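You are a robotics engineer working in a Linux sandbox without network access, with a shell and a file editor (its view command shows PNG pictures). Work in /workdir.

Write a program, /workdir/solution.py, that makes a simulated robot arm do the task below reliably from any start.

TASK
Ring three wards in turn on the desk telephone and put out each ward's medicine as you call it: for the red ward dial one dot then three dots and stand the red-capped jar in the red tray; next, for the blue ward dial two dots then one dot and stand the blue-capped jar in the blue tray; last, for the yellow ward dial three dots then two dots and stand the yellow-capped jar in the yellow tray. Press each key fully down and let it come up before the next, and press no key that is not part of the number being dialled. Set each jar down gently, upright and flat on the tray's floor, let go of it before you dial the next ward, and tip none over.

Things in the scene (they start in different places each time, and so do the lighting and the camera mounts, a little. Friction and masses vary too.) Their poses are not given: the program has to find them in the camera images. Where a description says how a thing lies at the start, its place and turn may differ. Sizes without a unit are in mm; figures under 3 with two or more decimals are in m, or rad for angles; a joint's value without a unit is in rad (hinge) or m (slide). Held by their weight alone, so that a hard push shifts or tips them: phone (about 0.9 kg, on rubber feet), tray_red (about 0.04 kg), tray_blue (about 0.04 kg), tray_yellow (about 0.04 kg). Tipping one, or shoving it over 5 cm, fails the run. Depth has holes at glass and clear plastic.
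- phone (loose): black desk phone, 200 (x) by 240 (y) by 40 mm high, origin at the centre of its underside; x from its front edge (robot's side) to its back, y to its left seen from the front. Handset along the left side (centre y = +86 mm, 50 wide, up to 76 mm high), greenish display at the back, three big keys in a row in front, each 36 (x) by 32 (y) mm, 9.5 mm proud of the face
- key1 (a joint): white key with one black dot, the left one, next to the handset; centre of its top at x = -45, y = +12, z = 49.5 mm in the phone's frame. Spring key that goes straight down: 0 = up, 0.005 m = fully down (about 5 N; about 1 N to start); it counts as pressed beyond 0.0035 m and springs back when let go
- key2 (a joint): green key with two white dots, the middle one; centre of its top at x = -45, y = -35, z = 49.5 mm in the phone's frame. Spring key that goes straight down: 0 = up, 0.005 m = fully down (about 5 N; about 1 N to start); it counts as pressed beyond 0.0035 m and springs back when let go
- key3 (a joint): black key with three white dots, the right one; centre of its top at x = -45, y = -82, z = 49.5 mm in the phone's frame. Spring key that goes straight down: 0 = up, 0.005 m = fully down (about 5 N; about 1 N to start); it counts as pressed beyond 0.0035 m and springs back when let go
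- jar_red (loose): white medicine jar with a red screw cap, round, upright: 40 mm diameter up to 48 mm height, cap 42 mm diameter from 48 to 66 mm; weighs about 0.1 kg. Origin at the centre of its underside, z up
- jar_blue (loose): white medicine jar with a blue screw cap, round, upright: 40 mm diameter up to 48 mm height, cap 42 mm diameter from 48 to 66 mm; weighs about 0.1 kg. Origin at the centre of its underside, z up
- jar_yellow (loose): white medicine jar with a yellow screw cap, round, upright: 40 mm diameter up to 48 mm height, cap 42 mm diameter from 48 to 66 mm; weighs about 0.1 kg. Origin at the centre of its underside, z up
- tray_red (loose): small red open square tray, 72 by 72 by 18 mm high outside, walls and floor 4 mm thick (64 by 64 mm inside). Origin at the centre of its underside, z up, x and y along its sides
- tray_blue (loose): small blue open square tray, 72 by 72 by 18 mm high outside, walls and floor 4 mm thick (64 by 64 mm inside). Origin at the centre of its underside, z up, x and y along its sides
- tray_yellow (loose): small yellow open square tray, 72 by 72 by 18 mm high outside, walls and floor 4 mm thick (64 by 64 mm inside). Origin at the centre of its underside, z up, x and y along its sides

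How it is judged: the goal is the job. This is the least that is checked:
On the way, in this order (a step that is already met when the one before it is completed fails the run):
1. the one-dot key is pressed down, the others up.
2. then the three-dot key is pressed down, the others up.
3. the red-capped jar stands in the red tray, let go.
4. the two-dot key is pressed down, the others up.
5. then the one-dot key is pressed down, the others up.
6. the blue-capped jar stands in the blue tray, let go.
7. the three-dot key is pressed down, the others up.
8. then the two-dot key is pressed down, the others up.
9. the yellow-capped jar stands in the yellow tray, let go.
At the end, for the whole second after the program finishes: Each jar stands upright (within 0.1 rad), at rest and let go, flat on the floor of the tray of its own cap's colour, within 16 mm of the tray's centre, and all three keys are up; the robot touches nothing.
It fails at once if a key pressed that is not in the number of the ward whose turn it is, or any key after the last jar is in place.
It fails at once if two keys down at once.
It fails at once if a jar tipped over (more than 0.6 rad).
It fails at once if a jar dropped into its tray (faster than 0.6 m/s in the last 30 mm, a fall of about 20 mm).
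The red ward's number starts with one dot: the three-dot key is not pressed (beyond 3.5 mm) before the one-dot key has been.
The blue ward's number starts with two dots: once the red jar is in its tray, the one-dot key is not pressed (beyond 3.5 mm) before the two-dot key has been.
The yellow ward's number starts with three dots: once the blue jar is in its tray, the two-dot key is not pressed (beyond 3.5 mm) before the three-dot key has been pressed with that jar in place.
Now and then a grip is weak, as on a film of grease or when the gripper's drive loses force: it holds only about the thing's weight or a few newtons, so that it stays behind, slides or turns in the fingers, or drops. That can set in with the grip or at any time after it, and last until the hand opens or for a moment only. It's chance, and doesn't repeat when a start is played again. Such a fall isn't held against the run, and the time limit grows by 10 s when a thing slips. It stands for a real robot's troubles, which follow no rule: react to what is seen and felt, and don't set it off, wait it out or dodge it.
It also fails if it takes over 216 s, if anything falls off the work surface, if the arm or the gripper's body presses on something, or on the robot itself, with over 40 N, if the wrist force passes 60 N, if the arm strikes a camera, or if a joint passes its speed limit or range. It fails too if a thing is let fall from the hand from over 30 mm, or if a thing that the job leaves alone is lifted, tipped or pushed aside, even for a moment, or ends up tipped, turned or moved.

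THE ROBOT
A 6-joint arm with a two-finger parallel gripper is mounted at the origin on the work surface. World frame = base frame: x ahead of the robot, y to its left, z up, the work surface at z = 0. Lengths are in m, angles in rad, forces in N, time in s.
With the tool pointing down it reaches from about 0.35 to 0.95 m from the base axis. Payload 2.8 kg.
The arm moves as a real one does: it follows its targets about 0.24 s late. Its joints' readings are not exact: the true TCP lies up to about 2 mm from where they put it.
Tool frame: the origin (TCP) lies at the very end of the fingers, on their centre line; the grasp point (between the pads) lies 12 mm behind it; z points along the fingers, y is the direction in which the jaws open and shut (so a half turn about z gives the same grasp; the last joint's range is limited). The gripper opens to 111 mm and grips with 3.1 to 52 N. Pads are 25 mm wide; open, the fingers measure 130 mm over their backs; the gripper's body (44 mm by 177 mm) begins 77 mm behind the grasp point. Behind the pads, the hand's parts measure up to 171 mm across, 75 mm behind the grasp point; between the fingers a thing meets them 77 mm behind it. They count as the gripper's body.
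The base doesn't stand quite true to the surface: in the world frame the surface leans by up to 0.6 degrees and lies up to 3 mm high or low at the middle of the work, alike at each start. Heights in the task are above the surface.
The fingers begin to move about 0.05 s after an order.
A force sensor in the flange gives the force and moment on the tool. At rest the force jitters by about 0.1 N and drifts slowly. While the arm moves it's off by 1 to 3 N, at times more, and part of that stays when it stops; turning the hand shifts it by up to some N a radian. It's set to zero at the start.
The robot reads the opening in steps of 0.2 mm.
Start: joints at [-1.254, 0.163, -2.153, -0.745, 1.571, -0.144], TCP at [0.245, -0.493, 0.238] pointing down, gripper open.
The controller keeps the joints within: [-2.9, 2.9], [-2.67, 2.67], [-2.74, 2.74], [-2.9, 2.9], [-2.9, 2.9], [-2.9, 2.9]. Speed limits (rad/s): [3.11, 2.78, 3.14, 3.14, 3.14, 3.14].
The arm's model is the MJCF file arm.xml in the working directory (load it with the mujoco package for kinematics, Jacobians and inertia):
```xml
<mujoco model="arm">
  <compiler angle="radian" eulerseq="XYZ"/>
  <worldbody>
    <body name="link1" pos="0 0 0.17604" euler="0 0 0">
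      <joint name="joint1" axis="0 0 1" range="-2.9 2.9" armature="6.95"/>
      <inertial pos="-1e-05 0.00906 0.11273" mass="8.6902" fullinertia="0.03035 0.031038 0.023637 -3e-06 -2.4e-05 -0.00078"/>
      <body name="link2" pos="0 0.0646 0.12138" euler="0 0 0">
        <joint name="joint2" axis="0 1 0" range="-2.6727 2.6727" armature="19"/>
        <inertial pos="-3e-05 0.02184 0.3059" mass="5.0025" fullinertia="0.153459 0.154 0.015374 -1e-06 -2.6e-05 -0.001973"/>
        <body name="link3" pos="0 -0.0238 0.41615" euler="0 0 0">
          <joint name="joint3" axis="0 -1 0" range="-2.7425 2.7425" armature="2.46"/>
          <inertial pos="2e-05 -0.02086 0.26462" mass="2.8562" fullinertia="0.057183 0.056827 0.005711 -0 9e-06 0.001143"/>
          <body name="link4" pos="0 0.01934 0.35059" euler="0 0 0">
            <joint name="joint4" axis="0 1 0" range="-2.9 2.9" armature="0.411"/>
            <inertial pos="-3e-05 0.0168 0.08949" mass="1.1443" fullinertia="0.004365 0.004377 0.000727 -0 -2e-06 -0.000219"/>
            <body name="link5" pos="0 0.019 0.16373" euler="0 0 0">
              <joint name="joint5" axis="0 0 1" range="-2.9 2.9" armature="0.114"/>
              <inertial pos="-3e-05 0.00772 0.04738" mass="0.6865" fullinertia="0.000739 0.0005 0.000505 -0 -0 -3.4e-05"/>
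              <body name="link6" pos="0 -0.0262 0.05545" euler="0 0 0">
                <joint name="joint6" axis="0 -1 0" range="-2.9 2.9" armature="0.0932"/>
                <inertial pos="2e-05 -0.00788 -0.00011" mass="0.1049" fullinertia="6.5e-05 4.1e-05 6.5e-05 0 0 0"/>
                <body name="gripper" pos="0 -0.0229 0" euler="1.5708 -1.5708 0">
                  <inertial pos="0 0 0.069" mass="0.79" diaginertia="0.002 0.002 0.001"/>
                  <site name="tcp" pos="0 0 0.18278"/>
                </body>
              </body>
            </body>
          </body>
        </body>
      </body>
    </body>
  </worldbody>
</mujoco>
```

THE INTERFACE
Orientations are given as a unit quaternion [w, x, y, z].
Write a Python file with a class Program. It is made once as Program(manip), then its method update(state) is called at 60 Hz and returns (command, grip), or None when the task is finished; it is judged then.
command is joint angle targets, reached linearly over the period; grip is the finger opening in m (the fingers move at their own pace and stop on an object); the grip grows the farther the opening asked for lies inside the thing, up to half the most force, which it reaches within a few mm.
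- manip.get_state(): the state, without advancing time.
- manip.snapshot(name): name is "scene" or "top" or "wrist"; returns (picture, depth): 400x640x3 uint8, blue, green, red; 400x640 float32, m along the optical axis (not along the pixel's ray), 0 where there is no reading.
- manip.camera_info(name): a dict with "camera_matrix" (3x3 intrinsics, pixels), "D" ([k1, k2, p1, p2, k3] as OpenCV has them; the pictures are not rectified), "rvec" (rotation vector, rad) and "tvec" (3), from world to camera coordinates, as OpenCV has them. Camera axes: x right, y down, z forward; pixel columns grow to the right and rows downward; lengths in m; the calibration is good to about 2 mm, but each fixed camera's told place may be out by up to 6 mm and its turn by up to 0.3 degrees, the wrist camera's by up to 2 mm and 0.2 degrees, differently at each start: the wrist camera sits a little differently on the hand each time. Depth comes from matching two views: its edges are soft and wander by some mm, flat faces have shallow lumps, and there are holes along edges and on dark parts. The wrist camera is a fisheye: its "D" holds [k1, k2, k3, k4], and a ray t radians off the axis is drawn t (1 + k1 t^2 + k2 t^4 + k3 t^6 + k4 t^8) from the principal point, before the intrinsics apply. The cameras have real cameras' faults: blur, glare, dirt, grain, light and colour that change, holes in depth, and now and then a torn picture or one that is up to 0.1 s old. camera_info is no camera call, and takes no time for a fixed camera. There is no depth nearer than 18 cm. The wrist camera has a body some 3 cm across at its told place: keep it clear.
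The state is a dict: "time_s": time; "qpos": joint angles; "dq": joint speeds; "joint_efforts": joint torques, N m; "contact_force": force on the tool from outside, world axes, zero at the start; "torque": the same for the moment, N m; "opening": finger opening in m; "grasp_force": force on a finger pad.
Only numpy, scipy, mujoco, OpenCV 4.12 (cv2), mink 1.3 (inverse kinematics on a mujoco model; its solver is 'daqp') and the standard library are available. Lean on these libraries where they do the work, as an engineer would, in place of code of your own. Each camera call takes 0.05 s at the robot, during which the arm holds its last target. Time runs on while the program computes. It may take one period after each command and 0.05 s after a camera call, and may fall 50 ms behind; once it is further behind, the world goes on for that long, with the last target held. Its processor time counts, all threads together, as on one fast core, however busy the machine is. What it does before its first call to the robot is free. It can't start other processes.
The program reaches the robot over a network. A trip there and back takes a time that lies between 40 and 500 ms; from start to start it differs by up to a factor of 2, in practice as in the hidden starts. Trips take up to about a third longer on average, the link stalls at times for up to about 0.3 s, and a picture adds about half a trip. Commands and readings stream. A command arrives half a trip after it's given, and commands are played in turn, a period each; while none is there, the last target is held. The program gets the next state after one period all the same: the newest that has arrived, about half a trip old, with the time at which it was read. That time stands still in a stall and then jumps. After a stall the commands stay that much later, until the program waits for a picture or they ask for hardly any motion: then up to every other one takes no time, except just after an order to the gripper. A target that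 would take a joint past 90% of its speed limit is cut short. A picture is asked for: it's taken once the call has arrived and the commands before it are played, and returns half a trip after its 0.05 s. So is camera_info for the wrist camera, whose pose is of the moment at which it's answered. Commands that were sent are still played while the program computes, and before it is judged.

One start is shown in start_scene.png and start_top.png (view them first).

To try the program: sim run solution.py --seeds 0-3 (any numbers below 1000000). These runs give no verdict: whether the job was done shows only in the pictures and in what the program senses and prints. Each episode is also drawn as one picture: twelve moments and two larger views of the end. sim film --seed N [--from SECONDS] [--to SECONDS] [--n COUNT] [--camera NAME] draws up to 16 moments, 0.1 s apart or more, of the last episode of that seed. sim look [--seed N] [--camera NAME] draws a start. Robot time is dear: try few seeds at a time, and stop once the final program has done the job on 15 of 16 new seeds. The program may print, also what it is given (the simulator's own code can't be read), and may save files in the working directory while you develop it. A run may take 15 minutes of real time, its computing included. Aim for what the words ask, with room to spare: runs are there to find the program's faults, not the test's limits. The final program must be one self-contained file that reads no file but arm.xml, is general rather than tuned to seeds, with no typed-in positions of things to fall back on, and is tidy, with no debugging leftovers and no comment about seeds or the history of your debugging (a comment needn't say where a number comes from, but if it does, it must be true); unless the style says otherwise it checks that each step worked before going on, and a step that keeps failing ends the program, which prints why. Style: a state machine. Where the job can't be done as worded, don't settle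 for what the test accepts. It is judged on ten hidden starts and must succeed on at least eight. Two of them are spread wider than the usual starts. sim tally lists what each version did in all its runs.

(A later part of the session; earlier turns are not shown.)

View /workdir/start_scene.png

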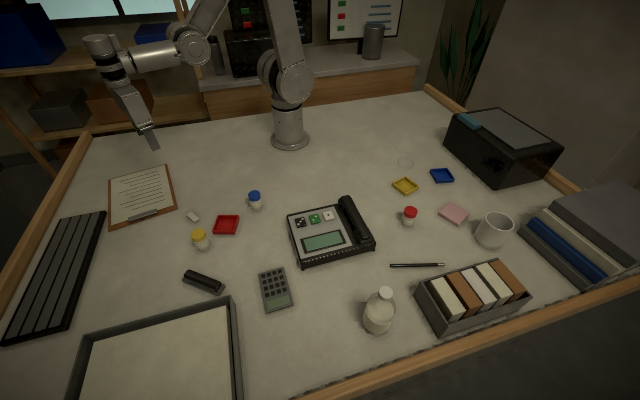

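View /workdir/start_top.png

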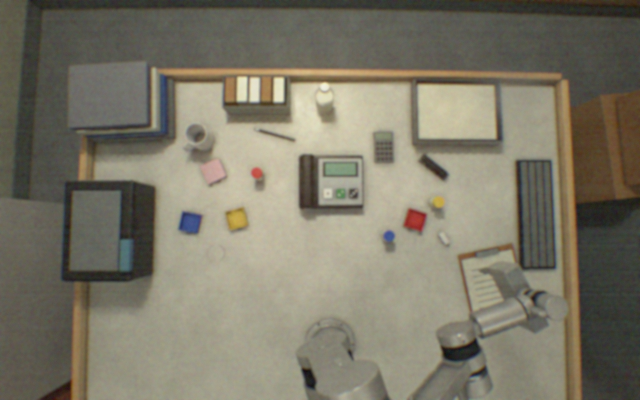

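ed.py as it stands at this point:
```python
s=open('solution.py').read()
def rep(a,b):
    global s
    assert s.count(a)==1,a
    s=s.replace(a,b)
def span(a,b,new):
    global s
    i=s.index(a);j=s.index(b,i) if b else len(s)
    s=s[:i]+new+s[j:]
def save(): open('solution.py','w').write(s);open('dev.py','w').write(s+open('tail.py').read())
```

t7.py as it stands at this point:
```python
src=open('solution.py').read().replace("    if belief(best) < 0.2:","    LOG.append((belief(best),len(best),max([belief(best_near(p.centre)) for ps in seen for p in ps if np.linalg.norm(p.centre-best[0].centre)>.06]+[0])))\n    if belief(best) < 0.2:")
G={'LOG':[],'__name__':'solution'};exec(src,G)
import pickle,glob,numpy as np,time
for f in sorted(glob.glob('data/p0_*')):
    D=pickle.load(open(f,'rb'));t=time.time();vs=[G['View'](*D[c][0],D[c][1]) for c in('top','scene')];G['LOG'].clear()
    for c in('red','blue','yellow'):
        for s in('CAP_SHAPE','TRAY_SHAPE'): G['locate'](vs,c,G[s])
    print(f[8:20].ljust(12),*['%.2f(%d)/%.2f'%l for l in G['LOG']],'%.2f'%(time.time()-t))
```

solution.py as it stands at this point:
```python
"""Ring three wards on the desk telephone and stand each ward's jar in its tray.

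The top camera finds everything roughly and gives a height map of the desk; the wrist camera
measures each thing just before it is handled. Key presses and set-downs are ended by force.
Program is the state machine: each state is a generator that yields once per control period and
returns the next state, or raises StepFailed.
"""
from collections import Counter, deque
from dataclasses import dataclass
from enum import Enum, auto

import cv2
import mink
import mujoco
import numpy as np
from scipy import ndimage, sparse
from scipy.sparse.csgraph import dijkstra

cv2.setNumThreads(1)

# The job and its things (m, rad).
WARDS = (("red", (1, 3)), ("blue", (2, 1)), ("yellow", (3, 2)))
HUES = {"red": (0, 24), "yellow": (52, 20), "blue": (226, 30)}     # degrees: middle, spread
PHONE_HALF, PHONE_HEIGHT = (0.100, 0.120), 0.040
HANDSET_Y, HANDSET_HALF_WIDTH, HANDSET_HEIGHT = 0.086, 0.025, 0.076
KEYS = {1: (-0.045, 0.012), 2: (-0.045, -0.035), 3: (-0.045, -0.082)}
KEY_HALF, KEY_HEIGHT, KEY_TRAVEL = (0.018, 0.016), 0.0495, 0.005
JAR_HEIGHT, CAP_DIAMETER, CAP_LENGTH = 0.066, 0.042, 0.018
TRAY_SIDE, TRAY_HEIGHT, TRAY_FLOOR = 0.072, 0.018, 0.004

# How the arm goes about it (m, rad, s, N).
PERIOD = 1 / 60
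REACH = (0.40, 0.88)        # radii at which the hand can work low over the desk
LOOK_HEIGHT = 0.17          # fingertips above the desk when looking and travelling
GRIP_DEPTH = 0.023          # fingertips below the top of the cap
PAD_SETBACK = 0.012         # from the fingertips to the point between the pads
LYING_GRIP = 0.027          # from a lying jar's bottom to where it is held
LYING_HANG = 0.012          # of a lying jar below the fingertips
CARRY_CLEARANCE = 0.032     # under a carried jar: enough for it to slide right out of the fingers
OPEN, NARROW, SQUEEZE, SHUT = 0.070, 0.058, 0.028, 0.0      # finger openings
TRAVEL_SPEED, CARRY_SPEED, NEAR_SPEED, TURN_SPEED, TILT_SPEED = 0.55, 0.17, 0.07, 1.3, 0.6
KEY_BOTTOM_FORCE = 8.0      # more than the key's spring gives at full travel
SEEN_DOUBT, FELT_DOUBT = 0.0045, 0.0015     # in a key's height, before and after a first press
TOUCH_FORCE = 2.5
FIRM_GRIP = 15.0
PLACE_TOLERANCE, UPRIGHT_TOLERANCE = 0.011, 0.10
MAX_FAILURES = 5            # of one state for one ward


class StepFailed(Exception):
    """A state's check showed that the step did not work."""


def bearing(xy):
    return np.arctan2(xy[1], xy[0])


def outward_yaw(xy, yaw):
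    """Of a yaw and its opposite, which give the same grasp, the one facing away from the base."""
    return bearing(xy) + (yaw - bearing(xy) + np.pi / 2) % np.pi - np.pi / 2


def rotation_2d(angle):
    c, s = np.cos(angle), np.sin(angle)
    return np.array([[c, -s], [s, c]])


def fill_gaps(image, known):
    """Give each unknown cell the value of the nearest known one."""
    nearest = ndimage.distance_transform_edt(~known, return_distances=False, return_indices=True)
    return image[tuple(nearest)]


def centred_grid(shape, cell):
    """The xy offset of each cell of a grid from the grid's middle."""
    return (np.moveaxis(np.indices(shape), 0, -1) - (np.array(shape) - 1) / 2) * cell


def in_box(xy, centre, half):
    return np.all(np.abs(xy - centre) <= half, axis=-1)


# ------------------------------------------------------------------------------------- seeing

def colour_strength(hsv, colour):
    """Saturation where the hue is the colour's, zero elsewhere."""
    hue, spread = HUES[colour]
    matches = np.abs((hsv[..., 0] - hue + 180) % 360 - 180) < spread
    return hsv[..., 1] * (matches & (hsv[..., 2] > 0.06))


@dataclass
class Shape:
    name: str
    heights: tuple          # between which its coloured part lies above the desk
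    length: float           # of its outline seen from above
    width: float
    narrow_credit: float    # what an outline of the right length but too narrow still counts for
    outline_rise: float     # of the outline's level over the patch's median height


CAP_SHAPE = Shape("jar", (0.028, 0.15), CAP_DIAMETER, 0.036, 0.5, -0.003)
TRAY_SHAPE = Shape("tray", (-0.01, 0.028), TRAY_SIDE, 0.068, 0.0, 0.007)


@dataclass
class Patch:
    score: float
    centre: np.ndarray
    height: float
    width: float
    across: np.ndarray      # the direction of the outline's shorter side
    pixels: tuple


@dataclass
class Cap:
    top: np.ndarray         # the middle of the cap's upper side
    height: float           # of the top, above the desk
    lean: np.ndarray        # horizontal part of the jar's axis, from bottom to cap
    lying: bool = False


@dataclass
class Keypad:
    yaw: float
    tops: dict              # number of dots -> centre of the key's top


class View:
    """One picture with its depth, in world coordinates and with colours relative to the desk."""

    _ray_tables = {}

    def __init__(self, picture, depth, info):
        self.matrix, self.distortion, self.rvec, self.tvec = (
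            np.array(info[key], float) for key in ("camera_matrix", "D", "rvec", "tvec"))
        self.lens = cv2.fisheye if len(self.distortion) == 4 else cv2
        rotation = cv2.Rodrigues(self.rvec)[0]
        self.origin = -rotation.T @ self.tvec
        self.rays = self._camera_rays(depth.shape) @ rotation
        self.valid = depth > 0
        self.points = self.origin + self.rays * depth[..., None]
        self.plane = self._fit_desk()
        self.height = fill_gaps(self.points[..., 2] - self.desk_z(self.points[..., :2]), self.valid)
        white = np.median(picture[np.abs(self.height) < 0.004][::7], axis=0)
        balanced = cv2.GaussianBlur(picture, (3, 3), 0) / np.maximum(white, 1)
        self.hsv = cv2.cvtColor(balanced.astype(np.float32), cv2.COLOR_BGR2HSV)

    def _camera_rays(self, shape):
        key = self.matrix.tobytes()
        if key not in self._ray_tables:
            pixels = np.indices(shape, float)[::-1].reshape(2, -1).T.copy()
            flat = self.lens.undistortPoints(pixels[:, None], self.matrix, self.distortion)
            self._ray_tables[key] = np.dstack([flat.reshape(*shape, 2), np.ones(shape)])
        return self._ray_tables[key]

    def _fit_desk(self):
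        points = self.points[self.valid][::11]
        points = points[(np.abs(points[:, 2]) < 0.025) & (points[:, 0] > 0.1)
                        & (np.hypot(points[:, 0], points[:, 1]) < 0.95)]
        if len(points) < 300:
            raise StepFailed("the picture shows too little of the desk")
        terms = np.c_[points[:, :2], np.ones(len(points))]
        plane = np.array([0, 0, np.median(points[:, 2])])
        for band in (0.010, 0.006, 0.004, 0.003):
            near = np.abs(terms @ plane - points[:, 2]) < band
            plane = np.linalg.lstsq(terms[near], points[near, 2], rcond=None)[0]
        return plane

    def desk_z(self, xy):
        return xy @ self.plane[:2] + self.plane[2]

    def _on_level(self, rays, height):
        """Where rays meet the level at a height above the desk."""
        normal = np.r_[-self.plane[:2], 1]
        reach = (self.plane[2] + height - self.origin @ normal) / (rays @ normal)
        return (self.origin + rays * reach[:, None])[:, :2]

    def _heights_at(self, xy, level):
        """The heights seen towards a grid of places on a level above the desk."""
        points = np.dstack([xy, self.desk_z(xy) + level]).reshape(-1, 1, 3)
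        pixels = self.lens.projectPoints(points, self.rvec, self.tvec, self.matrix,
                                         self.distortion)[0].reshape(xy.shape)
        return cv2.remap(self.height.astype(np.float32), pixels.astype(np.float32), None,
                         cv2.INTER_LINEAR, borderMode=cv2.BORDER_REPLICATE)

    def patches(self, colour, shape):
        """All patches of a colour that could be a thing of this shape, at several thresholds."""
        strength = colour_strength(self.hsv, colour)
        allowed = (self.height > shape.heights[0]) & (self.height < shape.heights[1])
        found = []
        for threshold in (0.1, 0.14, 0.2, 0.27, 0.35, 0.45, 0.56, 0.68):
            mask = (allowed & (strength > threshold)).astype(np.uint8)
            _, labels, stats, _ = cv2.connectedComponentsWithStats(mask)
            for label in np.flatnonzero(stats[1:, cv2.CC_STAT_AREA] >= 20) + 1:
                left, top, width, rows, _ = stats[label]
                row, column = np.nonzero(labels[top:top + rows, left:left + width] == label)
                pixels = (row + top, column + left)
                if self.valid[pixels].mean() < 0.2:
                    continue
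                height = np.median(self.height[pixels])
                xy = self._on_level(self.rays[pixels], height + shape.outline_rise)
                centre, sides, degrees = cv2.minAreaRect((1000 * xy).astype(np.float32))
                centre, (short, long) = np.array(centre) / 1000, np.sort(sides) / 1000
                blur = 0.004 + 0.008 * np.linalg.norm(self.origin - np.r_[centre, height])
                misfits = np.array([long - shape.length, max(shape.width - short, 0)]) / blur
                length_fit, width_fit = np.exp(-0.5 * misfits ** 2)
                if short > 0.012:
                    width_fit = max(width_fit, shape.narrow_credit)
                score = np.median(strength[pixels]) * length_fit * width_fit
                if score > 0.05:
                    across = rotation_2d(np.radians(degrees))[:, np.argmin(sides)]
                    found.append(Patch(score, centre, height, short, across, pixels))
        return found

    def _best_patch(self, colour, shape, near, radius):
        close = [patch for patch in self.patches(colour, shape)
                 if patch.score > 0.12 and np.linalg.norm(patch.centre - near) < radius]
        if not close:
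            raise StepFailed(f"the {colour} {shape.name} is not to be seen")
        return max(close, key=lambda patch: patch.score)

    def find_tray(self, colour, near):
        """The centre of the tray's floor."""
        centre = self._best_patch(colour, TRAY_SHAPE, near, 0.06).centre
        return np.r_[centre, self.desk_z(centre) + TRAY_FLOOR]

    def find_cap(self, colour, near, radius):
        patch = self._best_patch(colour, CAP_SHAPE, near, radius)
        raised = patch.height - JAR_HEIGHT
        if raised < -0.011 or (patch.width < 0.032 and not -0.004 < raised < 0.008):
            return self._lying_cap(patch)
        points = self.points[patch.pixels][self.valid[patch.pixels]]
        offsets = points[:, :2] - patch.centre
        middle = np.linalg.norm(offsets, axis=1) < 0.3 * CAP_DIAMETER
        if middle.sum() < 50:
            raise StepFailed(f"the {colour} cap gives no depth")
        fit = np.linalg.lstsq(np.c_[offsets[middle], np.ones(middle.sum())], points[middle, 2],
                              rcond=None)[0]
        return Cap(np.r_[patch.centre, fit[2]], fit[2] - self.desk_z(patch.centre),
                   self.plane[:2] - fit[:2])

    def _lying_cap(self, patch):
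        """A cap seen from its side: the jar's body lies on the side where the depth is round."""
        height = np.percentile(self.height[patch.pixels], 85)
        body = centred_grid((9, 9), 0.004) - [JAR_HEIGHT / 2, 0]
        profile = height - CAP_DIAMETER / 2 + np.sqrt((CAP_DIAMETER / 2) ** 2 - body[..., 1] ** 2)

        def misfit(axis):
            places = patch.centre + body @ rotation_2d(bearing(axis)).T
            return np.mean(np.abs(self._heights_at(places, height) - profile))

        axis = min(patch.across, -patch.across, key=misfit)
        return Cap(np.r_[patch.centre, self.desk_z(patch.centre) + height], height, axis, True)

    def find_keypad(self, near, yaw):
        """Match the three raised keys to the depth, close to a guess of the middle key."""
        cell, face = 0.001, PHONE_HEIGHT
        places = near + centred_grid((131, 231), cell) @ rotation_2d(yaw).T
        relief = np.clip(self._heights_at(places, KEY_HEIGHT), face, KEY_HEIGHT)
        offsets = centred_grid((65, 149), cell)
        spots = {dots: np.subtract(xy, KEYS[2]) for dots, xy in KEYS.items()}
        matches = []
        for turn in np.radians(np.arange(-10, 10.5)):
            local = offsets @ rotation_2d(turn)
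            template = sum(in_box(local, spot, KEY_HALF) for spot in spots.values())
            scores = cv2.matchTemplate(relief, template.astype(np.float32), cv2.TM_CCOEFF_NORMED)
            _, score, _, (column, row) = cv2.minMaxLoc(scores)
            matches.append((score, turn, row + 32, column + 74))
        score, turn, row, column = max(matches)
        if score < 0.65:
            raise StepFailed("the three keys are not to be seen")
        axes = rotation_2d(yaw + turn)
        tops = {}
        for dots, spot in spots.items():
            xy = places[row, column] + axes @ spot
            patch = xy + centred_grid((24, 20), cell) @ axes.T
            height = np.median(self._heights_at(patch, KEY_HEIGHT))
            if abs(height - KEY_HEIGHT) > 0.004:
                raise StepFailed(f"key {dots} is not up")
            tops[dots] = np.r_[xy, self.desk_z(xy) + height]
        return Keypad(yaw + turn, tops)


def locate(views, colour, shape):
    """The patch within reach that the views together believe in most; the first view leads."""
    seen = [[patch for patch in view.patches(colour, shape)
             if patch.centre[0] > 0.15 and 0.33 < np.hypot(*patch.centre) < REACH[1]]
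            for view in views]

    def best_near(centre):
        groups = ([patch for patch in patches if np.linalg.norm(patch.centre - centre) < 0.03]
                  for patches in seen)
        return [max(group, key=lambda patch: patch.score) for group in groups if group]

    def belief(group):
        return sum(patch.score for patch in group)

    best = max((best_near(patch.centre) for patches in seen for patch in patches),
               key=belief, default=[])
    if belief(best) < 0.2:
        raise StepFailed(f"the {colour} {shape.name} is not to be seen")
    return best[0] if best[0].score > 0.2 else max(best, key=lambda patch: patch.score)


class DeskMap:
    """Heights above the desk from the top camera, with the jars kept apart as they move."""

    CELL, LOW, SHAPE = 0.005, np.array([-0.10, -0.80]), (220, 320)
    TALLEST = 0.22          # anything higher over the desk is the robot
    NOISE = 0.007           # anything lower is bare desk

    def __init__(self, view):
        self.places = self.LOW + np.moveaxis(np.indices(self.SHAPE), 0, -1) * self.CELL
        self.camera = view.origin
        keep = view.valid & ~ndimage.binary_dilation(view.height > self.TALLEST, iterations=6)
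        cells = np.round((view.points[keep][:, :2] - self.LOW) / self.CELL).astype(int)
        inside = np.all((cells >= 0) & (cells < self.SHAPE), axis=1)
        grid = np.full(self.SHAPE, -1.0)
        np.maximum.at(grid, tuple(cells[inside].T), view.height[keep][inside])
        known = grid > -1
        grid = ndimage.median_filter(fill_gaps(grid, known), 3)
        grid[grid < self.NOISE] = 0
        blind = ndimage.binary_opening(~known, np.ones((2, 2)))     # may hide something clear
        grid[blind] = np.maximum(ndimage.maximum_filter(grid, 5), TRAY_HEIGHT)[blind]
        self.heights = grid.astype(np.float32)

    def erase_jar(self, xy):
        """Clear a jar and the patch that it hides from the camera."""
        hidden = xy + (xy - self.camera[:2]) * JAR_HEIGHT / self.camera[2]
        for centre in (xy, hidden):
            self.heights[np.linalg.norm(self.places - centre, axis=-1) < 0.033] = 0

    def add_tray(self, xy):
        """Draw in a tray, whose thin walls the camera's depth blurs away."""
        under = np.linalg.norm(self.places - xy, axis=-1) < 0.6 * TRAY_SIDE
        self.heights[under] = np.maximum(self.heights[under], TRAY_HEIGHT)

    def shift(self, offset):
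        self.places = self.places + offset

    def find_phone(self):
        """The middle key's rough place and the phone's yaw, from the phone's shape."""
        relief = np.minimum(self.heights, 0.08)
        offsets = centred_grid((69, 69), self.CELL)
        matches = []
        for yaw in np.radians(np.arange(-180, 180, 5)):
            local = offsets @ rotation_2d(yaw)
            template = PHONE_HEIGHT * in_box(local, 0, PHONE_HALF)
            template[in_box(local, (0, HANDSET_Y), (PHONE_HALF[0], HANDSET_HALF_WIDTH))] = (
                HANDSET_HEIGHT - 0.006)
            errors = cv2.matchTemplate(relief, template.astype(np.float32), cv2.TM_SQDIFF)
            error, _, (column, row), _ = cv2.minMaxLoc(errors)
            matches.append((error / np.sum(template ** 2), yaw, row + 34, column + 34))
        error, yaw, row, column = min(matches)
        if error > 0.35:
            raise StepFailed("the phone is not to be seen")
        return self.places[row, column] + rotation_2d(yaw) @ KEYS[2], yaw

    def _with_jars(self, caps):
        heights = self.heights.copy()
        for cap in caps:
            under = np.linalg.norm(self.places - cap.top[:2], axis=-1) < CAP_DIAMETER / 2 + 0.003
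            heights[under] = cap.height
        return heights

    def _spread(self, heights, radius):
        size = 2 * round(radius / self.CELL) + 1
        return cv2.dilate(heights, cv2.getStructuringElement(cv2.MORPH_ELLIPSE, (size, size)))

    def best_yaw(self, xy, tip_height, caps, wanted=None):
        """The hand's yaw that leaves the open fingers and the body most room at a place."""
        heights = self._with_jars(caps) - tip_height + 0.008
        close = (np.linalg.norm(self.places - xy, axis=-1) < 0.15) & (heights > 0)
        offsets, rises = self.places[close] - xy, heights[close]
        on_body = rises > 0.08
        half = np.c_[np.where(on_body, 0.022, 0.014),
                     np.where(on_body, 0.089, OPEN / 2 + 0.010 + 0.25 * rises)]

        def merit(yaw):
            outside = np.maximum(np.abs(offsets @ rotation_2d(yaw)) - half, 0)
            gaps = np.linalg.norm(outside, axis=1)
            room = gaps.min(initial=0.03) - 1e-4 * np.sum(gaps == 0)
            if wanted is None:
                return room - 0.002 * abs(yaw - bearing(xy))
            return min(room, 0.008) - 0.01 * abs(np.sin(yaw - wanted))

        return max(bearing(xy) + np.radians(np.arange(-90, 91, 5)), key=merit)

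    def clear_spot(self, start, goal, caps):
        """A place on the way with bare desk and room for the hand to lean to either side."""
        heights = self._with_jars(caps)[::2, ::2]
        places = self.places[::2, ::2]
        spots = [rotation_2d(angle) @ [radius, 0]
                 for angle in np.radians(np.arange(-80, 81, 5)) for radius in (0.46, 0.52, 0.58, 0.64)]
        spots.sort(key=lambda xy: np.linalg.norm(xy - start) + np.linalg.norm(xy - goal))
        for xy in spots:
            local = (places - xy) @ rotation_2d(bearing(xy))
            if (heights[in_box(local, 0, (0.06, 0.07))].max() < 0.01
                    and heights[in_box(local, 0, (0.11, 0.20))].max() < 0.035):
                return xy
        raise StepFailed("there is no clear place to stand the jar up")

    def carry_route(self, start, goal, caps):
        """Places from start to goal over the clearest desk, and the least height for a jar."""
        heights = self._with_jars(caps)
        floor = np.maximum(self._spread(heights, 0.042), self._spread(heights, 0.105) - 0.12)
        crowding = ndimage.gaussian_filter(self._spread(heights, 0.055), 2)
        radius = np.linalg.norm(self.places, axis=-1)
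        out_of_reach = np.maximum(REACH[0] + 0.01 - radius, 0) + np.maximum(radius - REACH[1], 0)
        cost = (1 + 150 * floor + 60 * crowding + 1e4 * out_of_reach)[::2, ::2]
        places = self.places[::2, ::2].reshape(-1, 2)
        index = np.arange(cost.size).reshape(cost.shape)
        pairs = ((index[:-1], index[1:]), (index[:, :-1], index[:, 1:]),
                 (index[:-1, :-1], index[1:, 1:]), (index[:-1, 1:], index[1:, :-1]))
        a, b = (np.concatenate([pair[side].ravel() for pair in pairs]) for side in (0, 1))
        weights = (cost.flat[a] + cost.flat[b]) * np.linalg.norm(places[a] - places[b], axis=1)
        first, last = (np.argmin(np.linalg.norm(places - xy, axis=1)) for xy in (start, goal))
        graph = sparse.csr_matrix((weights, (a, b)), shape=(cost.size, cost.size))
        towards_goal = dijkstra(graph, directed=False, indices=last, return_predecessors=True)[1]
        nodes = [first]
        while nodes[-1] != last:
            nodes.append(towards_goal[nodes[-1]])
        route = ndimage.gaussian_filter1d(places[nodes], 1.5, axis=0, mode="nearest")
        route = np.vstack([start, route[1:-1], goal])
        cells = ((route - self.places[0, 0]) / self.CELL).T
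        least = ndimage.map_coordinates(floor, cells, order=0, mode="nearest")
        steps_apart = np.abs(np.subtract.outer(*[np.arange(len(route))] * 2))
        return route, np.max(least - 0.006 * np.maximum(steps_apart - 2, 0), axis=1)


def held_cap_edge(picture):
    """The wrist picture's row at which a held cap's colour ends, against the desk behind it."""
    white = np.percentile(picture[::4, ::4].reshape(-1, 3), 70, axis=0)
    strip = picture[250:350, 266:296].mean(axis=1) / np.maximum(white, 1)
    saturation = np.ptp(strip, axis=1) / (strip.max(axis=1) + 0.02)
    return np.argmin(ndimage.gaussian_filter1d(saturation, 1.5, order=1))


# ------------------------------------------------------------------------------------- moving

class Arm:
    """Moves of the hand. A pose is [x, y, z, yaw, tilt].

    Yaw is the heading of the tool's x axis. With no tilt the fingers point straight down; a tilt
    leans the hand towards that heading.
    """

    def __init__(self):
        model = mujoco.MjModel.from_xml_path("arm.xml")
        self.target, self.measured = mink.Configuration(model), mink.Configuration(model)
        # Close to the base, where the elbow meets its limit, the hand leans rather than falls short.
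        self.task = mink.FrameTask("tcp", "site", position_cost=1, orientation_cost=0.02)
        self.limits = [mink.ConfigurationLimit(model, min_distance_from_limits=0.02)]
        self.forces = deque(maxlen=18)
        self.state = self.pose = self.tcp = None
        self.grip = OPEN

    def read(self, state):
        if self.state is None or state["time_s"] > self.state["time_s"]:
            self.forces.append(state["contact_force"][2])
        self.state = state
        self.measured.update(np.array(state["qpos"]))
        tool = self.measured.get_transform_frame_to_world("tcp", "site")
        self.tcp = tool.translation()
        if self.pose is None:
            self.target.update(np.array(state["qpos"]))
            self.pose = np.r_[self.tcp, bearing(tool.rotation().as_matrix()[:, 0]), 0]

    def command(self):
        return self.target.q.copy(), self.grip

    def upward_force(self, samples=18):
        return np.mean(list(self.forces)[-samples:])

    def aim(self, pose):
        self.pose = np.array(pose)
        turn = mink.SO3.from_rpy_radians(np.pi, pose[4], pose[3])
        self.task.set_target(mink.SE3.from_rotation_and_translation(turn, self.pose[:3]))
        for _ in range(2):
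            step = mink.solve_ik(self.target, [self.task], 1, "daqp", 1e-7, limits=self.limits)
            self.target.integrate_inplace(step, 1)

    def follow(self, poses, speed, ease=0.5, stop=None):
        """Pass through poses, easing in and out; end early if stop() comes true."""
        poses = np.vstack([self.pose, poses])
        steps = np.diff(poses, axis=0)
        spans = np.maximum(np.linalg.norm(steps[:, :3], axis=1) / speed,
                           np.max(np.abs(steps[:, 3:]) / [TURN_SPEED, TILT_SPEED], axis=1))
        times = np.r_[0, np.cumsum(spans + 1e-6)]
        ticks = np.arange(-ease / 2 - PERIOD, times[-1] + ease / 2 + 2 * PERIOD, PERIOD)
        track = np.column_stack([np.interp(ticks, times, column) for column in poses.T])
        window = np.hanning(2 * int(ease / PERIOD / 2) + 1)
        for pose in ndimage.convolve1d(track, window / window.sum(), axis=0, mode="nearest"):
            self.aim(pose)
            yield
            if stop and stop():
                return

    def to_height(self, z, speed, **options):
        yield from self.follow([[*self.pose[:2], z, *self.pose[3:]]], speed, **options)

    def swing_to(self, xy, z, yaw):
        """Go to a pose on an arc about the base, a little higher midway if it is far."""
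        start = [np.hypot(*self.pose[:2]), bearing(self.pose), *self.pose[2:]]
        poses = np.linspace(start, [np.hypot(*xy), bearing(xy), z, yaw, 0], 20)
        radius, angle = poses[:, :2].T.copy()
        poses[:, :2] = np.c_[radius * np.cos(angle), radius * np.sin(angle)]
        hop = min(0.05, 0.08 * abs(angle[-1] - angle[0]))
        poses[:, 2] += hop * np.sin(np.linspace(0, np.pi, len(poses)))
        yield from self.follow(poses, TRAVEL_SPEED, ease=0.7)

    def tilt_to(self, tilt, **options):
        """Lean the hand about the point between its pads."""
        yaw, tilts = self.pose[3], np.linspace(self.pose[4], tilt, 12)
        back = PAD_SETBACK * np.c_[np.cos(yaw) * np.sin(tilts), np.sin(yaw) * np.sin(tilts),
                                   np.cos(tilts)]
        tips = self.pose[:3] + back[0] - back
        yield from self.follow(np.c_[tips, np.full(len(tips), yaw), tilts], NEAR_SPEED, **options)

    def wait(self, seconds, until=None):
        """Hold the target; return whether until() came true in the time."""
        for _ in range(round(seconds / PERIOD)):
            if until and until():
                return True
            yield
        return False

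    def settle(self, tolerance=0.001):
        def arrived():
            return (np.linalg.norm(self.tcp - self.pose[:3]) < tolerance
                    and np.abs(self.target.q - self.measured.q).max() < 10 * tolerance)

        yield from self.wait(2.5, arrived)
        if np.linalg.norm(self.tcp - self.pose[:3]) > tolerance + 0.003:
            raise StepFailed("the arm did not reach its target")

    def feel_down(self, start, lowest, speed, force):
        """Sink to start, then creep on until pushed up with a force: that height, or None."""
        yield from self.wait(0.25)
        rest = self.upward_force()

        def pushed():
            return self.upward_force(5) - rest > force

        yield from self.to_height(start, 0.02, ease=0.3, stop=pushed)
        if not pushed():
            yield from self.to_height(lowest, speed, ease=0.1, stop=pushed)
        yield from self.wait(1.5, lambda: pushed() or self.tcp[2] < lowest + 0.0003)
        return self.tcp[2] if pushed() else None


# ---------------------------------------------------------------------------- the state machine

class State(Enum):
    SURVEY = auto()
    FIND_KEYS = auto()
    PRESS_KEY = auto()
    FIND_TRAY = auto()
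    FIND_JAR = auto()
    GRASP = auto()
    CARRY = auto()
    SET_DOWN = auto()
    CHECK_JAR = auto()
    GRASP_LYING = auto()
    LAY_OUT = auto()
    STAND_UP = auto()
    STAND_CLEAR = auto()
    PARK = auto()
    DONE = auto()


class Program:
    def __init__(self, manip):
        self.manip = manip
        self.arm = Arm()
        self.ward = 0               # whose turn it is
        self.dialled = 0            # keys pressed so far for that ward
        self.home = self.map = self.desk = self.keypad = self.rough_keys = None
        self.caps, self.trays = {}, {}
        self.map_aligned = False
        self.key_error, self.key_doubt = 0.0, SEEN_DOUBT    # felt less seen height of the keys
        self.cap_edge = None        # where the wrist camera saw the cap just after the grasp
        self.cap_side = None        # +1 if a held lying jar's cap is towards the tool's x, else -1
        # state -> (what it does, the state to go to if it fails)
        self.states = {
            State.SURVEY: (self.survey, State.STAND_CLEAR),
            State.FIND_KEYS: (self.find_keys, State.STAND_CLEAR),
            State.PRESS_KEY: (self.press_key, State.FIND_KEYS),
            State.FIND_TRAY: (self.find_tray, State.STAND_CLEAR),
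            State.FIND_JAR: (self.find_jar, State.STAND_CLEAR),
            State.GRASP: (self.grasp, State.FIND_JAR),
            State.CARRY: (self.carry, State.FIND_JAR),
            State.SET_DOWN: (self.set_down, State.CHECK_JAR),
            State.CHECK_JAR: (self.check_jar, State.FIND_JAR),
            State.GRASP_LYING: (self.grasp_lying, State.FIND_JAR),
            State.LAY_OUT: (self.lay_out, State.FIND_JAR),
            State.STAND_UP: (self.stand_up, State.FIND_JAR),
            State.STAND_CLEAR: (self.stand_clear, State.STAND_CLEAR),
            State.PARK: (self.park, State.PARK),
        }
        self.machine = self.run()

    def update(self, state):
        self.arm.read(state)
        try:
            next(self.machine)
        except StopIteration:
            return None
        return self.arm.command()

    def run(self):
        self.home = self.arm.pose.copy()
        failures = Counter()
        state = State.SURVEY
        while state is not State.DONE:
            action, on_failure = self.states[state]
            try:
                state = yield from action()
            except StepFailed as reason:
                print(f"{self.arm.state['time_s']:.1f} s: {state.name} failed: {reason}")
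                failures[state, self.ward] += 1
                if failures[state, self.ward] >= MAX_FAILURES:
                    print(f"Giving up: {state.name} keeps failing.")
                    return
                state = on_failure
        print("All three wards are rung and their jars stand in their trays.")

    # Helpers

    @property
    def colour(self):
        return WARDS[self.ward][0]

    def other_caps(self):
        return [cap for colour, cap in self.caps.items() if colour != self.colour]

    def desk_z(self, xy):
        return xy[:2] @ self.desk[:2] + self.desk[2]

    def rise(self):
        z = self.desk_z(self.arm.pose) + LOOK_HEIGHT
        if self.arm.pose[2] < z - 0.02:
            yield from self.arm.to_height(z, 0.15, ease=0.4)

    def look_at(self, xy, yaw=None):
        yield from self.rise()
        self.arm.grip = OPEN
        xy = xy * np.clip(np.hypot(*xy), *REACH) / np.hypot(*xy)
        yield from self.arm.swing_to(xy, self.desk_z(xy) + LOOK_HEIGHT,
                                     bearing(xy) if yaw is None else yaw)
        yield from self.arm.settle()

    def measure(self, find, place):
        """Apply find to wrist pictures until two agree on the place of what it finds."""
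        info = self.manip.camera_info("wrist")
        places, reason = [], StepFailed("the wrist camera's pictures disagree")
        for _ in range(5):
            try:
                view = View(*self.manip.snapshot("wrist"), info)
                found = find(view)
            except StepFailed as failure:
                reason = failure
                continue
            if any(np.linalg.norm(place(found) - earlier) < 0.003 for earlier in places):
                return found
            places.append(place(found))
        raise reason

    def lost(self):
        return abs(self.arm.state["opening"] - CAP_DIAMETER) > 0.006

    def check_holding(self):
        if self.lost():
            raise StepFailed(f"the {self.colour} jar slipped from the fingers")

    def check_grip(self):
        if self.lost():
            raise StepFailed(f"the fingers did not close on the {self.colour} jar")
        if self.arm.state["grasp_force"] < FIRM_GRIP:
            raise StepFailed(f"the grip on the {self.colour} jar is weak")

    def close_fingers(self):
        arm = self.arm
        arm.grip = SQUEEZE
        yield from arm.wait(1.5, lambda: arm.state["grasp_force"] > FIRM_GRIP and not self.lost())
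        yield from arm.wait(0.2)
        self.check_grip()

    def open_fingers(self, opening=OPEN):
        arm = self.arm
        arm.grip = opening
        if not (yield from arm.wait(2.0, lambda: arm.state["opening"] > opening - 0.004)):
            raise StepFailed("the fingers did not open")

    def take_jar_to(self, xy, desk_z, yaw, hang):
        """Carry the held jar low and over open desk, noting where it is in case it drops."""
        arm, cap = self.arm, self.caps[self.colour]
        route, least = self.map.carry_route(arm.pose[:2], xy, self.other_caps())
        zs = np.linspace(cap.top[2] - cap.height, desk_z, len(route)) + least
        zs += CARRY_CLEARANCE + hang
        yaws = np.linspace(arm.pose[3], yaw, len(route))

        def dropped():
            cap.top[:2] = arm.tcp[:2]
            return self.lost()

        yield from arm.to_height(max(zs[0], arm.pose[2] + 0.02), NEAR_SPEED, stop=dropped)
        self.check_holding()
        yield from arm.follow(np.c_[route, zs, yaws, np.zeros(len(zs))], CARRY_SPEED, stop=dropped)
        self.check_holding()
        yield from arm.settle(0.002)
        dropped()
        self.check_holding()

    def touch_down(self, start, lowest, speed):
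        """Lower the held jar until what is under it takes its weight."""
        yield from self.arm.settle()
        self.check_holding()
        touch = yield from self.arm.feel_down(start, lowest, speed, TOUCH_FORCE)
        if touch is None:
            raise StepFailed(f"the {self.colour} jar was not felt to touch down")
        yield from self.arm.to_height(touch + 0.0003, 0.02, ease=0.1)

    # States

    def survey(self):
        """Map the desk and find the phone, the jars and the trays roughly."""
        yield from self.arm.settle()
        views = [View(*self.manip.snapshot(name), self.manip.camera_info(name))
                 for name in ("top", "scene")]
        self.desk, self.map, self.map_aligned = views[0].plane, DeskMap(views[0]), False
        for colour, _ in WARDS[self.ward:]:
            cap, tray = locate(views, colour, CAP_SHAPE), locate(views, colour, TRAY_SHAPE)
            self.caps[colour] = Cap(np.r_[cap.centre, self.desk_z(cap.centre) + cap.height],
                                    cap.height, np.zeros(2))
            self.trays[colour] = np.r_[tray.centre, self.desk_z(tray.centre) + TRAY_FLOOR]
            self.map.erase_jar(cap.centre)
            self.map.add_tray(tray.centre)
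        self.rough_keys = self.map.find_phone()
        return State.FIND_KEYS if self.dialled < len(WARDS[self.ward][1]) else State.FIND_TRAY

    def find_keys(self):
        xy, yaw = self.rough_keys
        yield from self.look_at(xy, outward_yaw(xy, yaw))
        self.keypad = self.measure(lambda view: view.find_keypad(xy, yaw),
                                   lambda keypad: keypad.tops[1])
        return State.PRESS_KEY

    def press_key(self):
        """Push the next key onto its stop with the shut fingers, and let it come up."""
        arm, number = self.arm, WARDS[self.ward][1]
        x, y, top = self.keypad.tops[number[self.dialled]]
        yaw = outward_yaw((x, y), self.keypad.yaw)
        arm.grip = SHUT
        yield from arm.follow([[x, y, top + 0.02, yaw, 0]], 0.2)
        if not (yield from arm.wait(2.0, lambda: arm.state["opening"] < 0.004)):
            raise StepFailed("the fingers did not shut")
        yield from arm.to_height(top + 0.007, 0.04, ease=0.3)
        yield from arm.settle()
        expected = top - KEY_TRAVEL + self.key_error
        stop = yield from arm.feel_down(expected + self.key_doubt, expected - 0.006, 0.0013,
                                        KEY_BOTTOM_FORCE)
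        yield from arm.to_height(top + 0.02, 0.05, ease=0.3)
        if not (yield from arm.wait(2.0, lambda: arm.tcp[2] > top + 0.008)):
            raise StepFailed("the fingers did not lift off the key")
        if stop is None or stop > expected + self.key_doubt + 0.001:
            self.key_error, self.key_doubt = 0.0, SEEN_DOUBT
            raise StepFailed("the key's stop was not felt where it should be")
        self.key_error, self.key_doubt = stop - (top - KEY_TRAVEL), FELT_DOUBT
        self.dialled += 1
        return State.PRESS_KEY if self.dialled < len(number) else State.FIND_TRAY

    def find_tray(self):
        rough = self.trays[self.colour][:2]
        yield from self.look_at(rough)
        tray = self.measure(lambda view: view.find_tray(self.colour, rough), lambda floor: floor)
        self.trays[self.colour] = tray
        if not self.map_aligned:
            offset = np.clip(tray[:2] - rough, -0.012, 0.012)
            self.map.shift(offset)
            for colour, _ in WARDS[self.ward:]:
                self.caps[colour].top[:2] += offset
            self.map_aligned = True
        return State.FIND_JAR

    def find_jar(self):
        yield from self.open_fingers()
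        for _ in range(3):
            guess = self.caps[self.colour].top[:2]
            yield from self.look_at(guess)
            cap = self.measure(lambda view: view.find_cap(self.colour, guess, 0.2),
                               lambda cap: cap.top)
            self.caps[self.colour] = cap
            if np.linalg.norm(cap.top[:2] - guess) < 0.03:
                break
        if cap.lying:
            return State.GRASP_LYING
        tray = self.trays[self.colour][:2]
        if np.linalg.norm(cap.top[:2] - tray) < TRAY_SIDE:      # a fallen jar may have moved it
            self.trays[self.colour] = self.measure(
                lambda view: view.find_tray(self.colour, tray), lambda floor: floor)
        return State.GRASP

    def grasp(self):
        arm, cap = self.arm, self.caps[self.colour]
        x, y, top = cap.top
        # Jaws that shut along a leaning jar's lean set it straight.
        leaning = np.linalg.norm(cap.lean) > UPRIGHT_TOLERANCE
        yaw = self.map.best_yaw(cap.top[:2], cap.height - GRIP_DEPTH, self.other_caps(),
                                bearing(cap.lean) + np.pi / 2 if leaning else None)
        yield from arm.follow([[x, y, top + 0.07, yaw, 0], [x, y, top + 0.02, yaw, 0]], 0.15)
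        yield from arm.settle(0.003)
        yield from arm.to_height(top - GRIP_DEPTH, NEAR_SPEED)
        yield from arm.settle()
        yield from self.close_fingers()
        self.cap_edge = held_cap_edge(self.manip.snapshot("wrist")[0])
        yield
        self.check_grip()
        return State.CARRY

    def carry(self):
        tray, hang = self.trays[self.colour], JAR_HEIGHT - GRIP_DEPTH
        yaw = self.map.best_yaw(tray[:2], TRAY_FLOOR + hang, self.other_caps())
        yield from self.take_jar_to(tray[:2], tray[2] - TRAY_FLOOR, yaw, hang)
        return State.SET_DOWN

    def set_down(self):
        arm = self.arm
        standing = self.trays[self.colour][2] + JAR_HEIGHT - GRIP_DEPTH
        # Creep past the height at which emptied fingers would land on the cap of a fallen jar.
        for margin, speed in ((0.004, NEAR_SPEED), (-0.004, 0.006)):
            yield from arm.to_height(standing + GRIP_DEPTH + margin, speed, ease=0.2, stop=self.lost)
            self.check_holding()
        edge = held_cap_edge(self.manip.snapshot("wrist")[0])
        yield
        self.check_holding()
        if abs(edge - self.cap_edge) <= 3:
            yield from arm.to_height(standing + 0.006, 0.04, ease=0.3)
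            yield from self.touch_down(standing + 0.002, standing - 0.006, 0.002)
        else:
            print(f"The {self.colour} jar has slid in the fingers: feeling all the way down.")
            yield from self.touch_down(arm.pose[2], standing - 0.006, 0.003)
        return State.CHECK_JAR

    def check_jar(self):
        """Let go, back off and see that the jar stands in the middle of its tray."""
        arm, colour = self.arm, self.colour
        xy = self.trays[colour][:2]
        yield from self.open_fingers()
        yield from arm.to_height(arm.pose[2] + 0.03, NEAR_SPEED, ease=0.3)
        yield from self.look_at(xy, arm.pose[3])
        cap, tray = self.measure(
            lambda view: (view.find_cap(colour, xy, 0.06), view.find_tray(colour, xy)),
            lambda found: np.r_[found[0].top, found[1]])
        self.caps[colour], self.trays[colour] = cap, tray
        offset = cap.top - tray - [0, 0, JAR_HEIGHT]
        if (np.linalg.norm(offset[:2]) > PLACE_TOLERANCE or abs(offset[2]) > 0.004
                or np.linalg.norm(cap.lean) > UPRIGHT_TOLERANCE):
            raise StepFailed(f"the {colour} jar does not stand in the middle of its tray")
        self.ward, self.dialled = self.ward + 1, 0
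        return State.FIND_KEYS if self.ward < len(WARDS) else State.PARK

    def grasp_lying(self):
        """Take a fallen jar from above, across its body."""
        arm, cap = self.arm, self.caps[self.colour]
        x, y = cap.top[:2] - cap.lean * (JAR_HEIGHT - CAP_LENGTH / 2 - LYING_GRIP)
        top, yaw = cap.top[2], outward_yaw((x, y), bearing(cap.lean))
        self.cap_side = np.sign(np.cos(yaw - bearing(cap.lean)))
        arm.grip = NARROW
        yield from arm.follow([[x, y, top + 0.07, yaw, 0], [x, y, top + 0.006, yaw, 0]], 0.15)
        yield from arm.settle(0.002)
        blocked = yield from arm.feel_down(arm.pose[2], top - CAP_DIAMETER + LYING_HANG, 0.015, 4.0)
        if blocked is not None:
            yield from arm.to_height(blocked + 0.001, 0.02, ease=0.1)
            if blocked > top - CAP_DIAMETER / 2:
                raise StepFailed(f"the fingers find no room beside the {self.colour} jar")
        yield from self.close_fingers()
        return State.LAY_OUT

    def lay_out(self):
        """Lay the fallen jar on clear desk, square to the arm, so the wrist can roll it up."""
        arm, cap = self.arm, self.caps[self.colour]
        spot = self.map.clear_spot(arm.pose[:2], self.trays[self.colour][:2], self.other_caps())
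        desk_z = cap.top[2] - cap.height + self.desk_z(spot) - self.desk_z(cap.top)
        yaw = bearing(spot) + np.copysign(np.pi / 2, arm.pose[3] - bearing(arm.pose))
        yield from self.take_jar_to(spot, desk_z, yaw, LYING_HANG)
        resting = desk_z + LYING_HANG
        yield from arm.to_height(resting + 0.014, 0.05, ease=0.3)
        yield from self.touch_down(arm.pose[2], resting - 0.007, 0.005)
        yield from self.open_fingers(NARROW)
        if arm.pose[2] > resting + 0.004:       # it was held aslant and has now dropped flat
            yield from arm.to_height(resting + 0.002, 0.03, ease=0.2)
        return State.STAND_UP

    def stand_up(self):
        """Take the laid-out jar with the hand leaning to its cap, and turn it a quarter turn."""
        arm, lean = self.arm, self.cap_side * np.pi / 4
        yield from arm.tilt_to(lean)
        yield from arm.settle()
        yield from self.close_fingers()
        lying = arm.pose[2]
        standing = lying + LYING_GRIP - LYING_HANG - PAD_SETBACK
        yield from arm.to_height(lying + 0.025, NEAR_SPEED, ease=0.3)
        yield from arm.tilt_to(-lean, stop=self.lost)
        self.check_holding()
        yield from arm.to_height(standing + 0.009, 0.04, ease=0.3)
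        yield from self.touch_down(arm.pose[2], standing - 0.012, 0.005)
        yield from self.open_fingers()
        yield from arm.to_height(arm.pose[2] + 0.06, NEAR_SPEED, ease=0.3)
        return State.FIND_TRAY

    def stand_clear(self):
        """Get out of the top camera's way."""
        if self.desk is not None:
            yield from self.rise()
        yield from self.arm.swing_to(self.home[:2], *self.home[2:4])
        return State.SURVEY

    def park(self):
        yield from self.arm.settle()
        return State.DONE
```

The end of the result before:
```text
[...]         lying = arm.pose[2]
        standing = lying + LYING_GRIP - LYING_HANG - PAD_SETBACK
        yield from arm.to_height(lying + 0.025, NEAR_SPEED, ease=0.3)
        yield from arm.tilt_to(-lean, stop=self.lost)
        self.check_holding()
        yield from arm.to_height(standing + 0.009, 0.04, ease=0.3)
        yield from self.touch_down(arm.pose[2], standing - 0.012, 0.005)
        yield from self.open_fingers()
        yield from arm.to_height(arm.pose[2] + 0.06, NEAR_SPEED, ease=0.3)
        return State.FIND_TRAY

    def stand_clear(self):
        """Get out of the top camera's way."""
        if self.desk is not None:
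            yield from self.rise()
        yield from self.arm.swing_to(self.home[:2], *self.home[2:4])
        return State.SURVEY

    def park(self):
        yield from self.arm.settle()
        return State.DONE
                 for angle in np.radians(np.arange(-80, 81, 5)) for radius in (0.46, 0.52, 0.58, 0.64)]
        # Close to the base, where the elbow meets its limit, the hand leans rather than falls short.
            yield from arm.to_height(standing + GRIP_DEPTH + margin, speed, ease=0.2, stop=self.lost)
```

```bash
cd /workdir; python3 - <<'E'
from ed import *
rep('    PARK = auto()\n','')
rep('            State.PARK: (self.park, State.PARK),\n','')
rep('else State.PARK','else State.DONE')
span('\n    def park(self)',None,'')
rep('''(points[:, 0] > 0.1)
''','''(points[:, 0] > 0)
''')
rep('patch.centre[0] > 0.15 and','patch.centre[0] > 0 and')
span('    def look_at(','    def measure','''    def look_at(self, xy, yaw=None):
        """Hover over a place; on a retry a little to one side, to get past dirt or glare."""
        yield from self.rise()
        self.arm.grip = OPEN
        yaw = bearing(xy) if yaw is None else yaw
        if self.retries:
            xy = xy + rotation_2d(yaw) @ [-0.02, 0.035 * (-1) ** self.retries]
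        xy = xy * np.clip(np.hypot(*xy), *LOOK_REACH) / np.hypot(*xy)
        yield from self.arm.swing_to(xy, self.desk_z(xy) + LOOK_HEIGHT, yaw)
        yield from self.arm.settle()

''')
rep('LOOK_HEIGHT = 0.17 ','LOOK_REACH = (0.36, 0.88)\nLOOK_HEIGHT = 0.17 ')
rep('''            try:
                state = yield from action()''','''            self.retries = failures[state, self.ward]
            try:
                state = yield from action()''')
rep('''        self.home = self.map =''','''        self.retries = 0            # earlier failures of the present state for that ward
        self.home = self.map =''')
rep('''        spots = [rotation_2d(angle) @ [radius, 0]
                 for angle in np.radians(np.arange(-80, 81, 5)) for radius in (0.46, 0.52, 0.58, 0.64)]''','''        spots = [rotation_2d(angle) @ [radius, 0] for angle in np.radians(np.arange(-80, 81, 5))
                 for radius in (0.46, 0.52, 0.58, 0.64)]''')
rep('# Close to the base, where the elbow meets its limit, the hand leans rather than falls short.','# Near the base, where the elbow meets its limit, the hand leans rather than falls short.')
rep('''standing + GRIP_DEPTH + margin, speed, ease=0.2, stop=self.lost)''','''standing + GRIP_DEPTH + margin, speed, ease=0.2,
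                                     stop=self.lost)''')
rep('''The top camera finds everything roughly and gives a height map of the desk; the wrist camera
measures each thing just before it is handled. Key presses and set-downs are ended by force.
''','''The fixed cameras find everything roughly and give a height map of the desk; the wrist camera
measures each thing just before it is handled. Key presses and set-downs are ended by force.
A jar that slips is found and taken again, and is stood up first if it has fallen over.
''')
save()
E
python3 t7.py | awk '{for(i=2;i<8;i++){split($i,a,/[(\/]/); if(a[1]-a[3]<0.4)print $1,i,$i}}'
cat > t9.py <<'E'
from solution import *
np.set_printoptions(precision=3,suppress=True,linewidth=170)
for r in(.35,.38,.40,.85):
  for dy in (0,1.5):
    a=Arm();a.read(dict(time_s=0,qpos=[-1.254,.163,-2.153,-.745,1.571,-.144],contact_force=[0,0,0]))
    xy=rotation_2d(.7)@[r,0];Q=[a.target.q.copy() for _ in a.swing_to(xy,.17,.7+dy)];Q+=[a.target.q.copy() for _ in a.to_height(.045,.15)]
    print(r,Q[-1],(abs(np.diff(Q,axis=0)).max(0)*60),a.task.compute_error(a.target)*[1e3,1e3,1e3,1,1,1])
E
python3 t9.py; sed -i 's/plan=.*/plan={0:[.1],1:[],2:[.06]}/' inject.py; cat solution.py inject.py tail.py > probe4.py; sim run probe4.py --seeds 14
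```

```text
1.pkl 5 0.31(1)/0.00
0.35 [ 0.493  0.496 -2.723 -1.459  1.54  -0.204] [1.204 0.771 0.559 0.686 0.036 0.079] [-0.267  0.     0.051 -0.008  0.191 -0.   ]
0.35 [ 0.493  0.496 -2.723 -1.459  1.54  -1.704] [0.687 0.771 0.329 0.655 0.036 0.635] [-0.019 -0.266  0.051 -0.192  0.006  0.   ]
0.38 [ 0.5    0.617 -2.723 -1.692  1.556 -0.2  ] [1.19  0.807 0.5   1.002 0.031 0.06 ] [-0.13   0.     0.002 -0.001  0.079 -0.   ]
0.38 [ 0.5    0.617 -2.723 -1.692  1.556 -1.7  ] [0.691 0.807 0.297 1.002 0.031 0.623] [-0.009 -0.129  0.002 -0.078  0.005 -0.   ]
0.4 [ 0.501  0.708 -2.716 -1.853  1.571 -0.199] [1.169 0.873 0.453 0.954 0.    0.047] [0. 0. 0. 0. 0. 0.]
0.4 [ 0.501  0.708 -2.716 -1.853  1.571 -1.699] [0.694 0.873 0.275 0.954 0.    0.617] [-0.  0. -0.  0.  0.  0.]
0.85 [ 0.607  1.049 -1.23  -0.708  1.571 -0.093] [0.919 0.329 0.463 0.28  0.    0.04 ] [0. 0. 0. 0. 0. 0.]
0.85 [ 0.607  1.049 -1.23  -0.708  1.571 -1.593] [0.737 0.329 0.394 0.28  0.    0.572] [ 0.  0. -0.  0.  0.  0.]
seed 14: ran (184.88 s, 0.97 s of it while the program computed)
  peaks (forces smoothed over 0.04 s; joint_speed as a share of its limit): {'wrist_N': 23.9, 'joint_speed': 0.49}
  printed:
    inject 14.3667 0.1 [0.4715 0.2066 0.0926]
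    15.2 s: CARRY failed: the red jar slipped from the fingers
    Cap(top=array([0.5869, 0.1257, 0.0625]), height=np.float64(0.05895016774336675), lean=array([ 0.8218, -0.5697]), lying=True)
    red offset [-0.2598  0.3502 -0.0099] lean [ 0.0181 -0.0103]
    blue offset [ 0.7634 -0.9939 -0.2831] lean [-0.0015 -0.0149]
    inject 114.525 0.06 [ 0.4165 -0.1752  0.0949]
    115.2 s: CARRY failed: the yellow jar slipped from the fingers
    Cap(top=array([ 0.3231, -0.3308,  0.0436]), height=np.float64(0.040704059724585975), lean=array([0.1088, 0.9941]), lying=True)
    yellow offset [ 0.3228 -0.3671  0.0787] lean [ 0.0259 -0.0141]
    All three wards are rung and their jars stand in their trays.
    SURVEY@0 FIND_KEYS@0 FIND_TRAY@1 FIND_JAR@4 GRASP@7 CARRY@11 FIND_JAR@15 GRASP_LYI@21 LAY_OUT@28 STAND_UP@35 FIND_TRAY@50 FIND_JAR@54 GRASP@56 CARRY@61 SET_DOWN@64 CHECK_JAR@70 FIND_KEYS@73 FIND_TRAY@74 FIND_JAR@76 GRASP@81 CARRY@85 SET_DOWN@93 CHECK_JAR@99 FIND_KEYS@102 FIND_TRAY@103 FIND_JAR@105 GRASP@107 CARRY@112 FIND_JAR@115 GRASP_LYI@121 LAY_OUT@128 STAND_UP@142 FIND_TRAY@155 FIND_JAR@159 GRASP@162 CARRY@167 SET_DOWN@173 CHECK_JAR@179 
    saved 221038_296
seed 14 drawn, picture: /workdir/pics/film_51_14.png
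1 run
```

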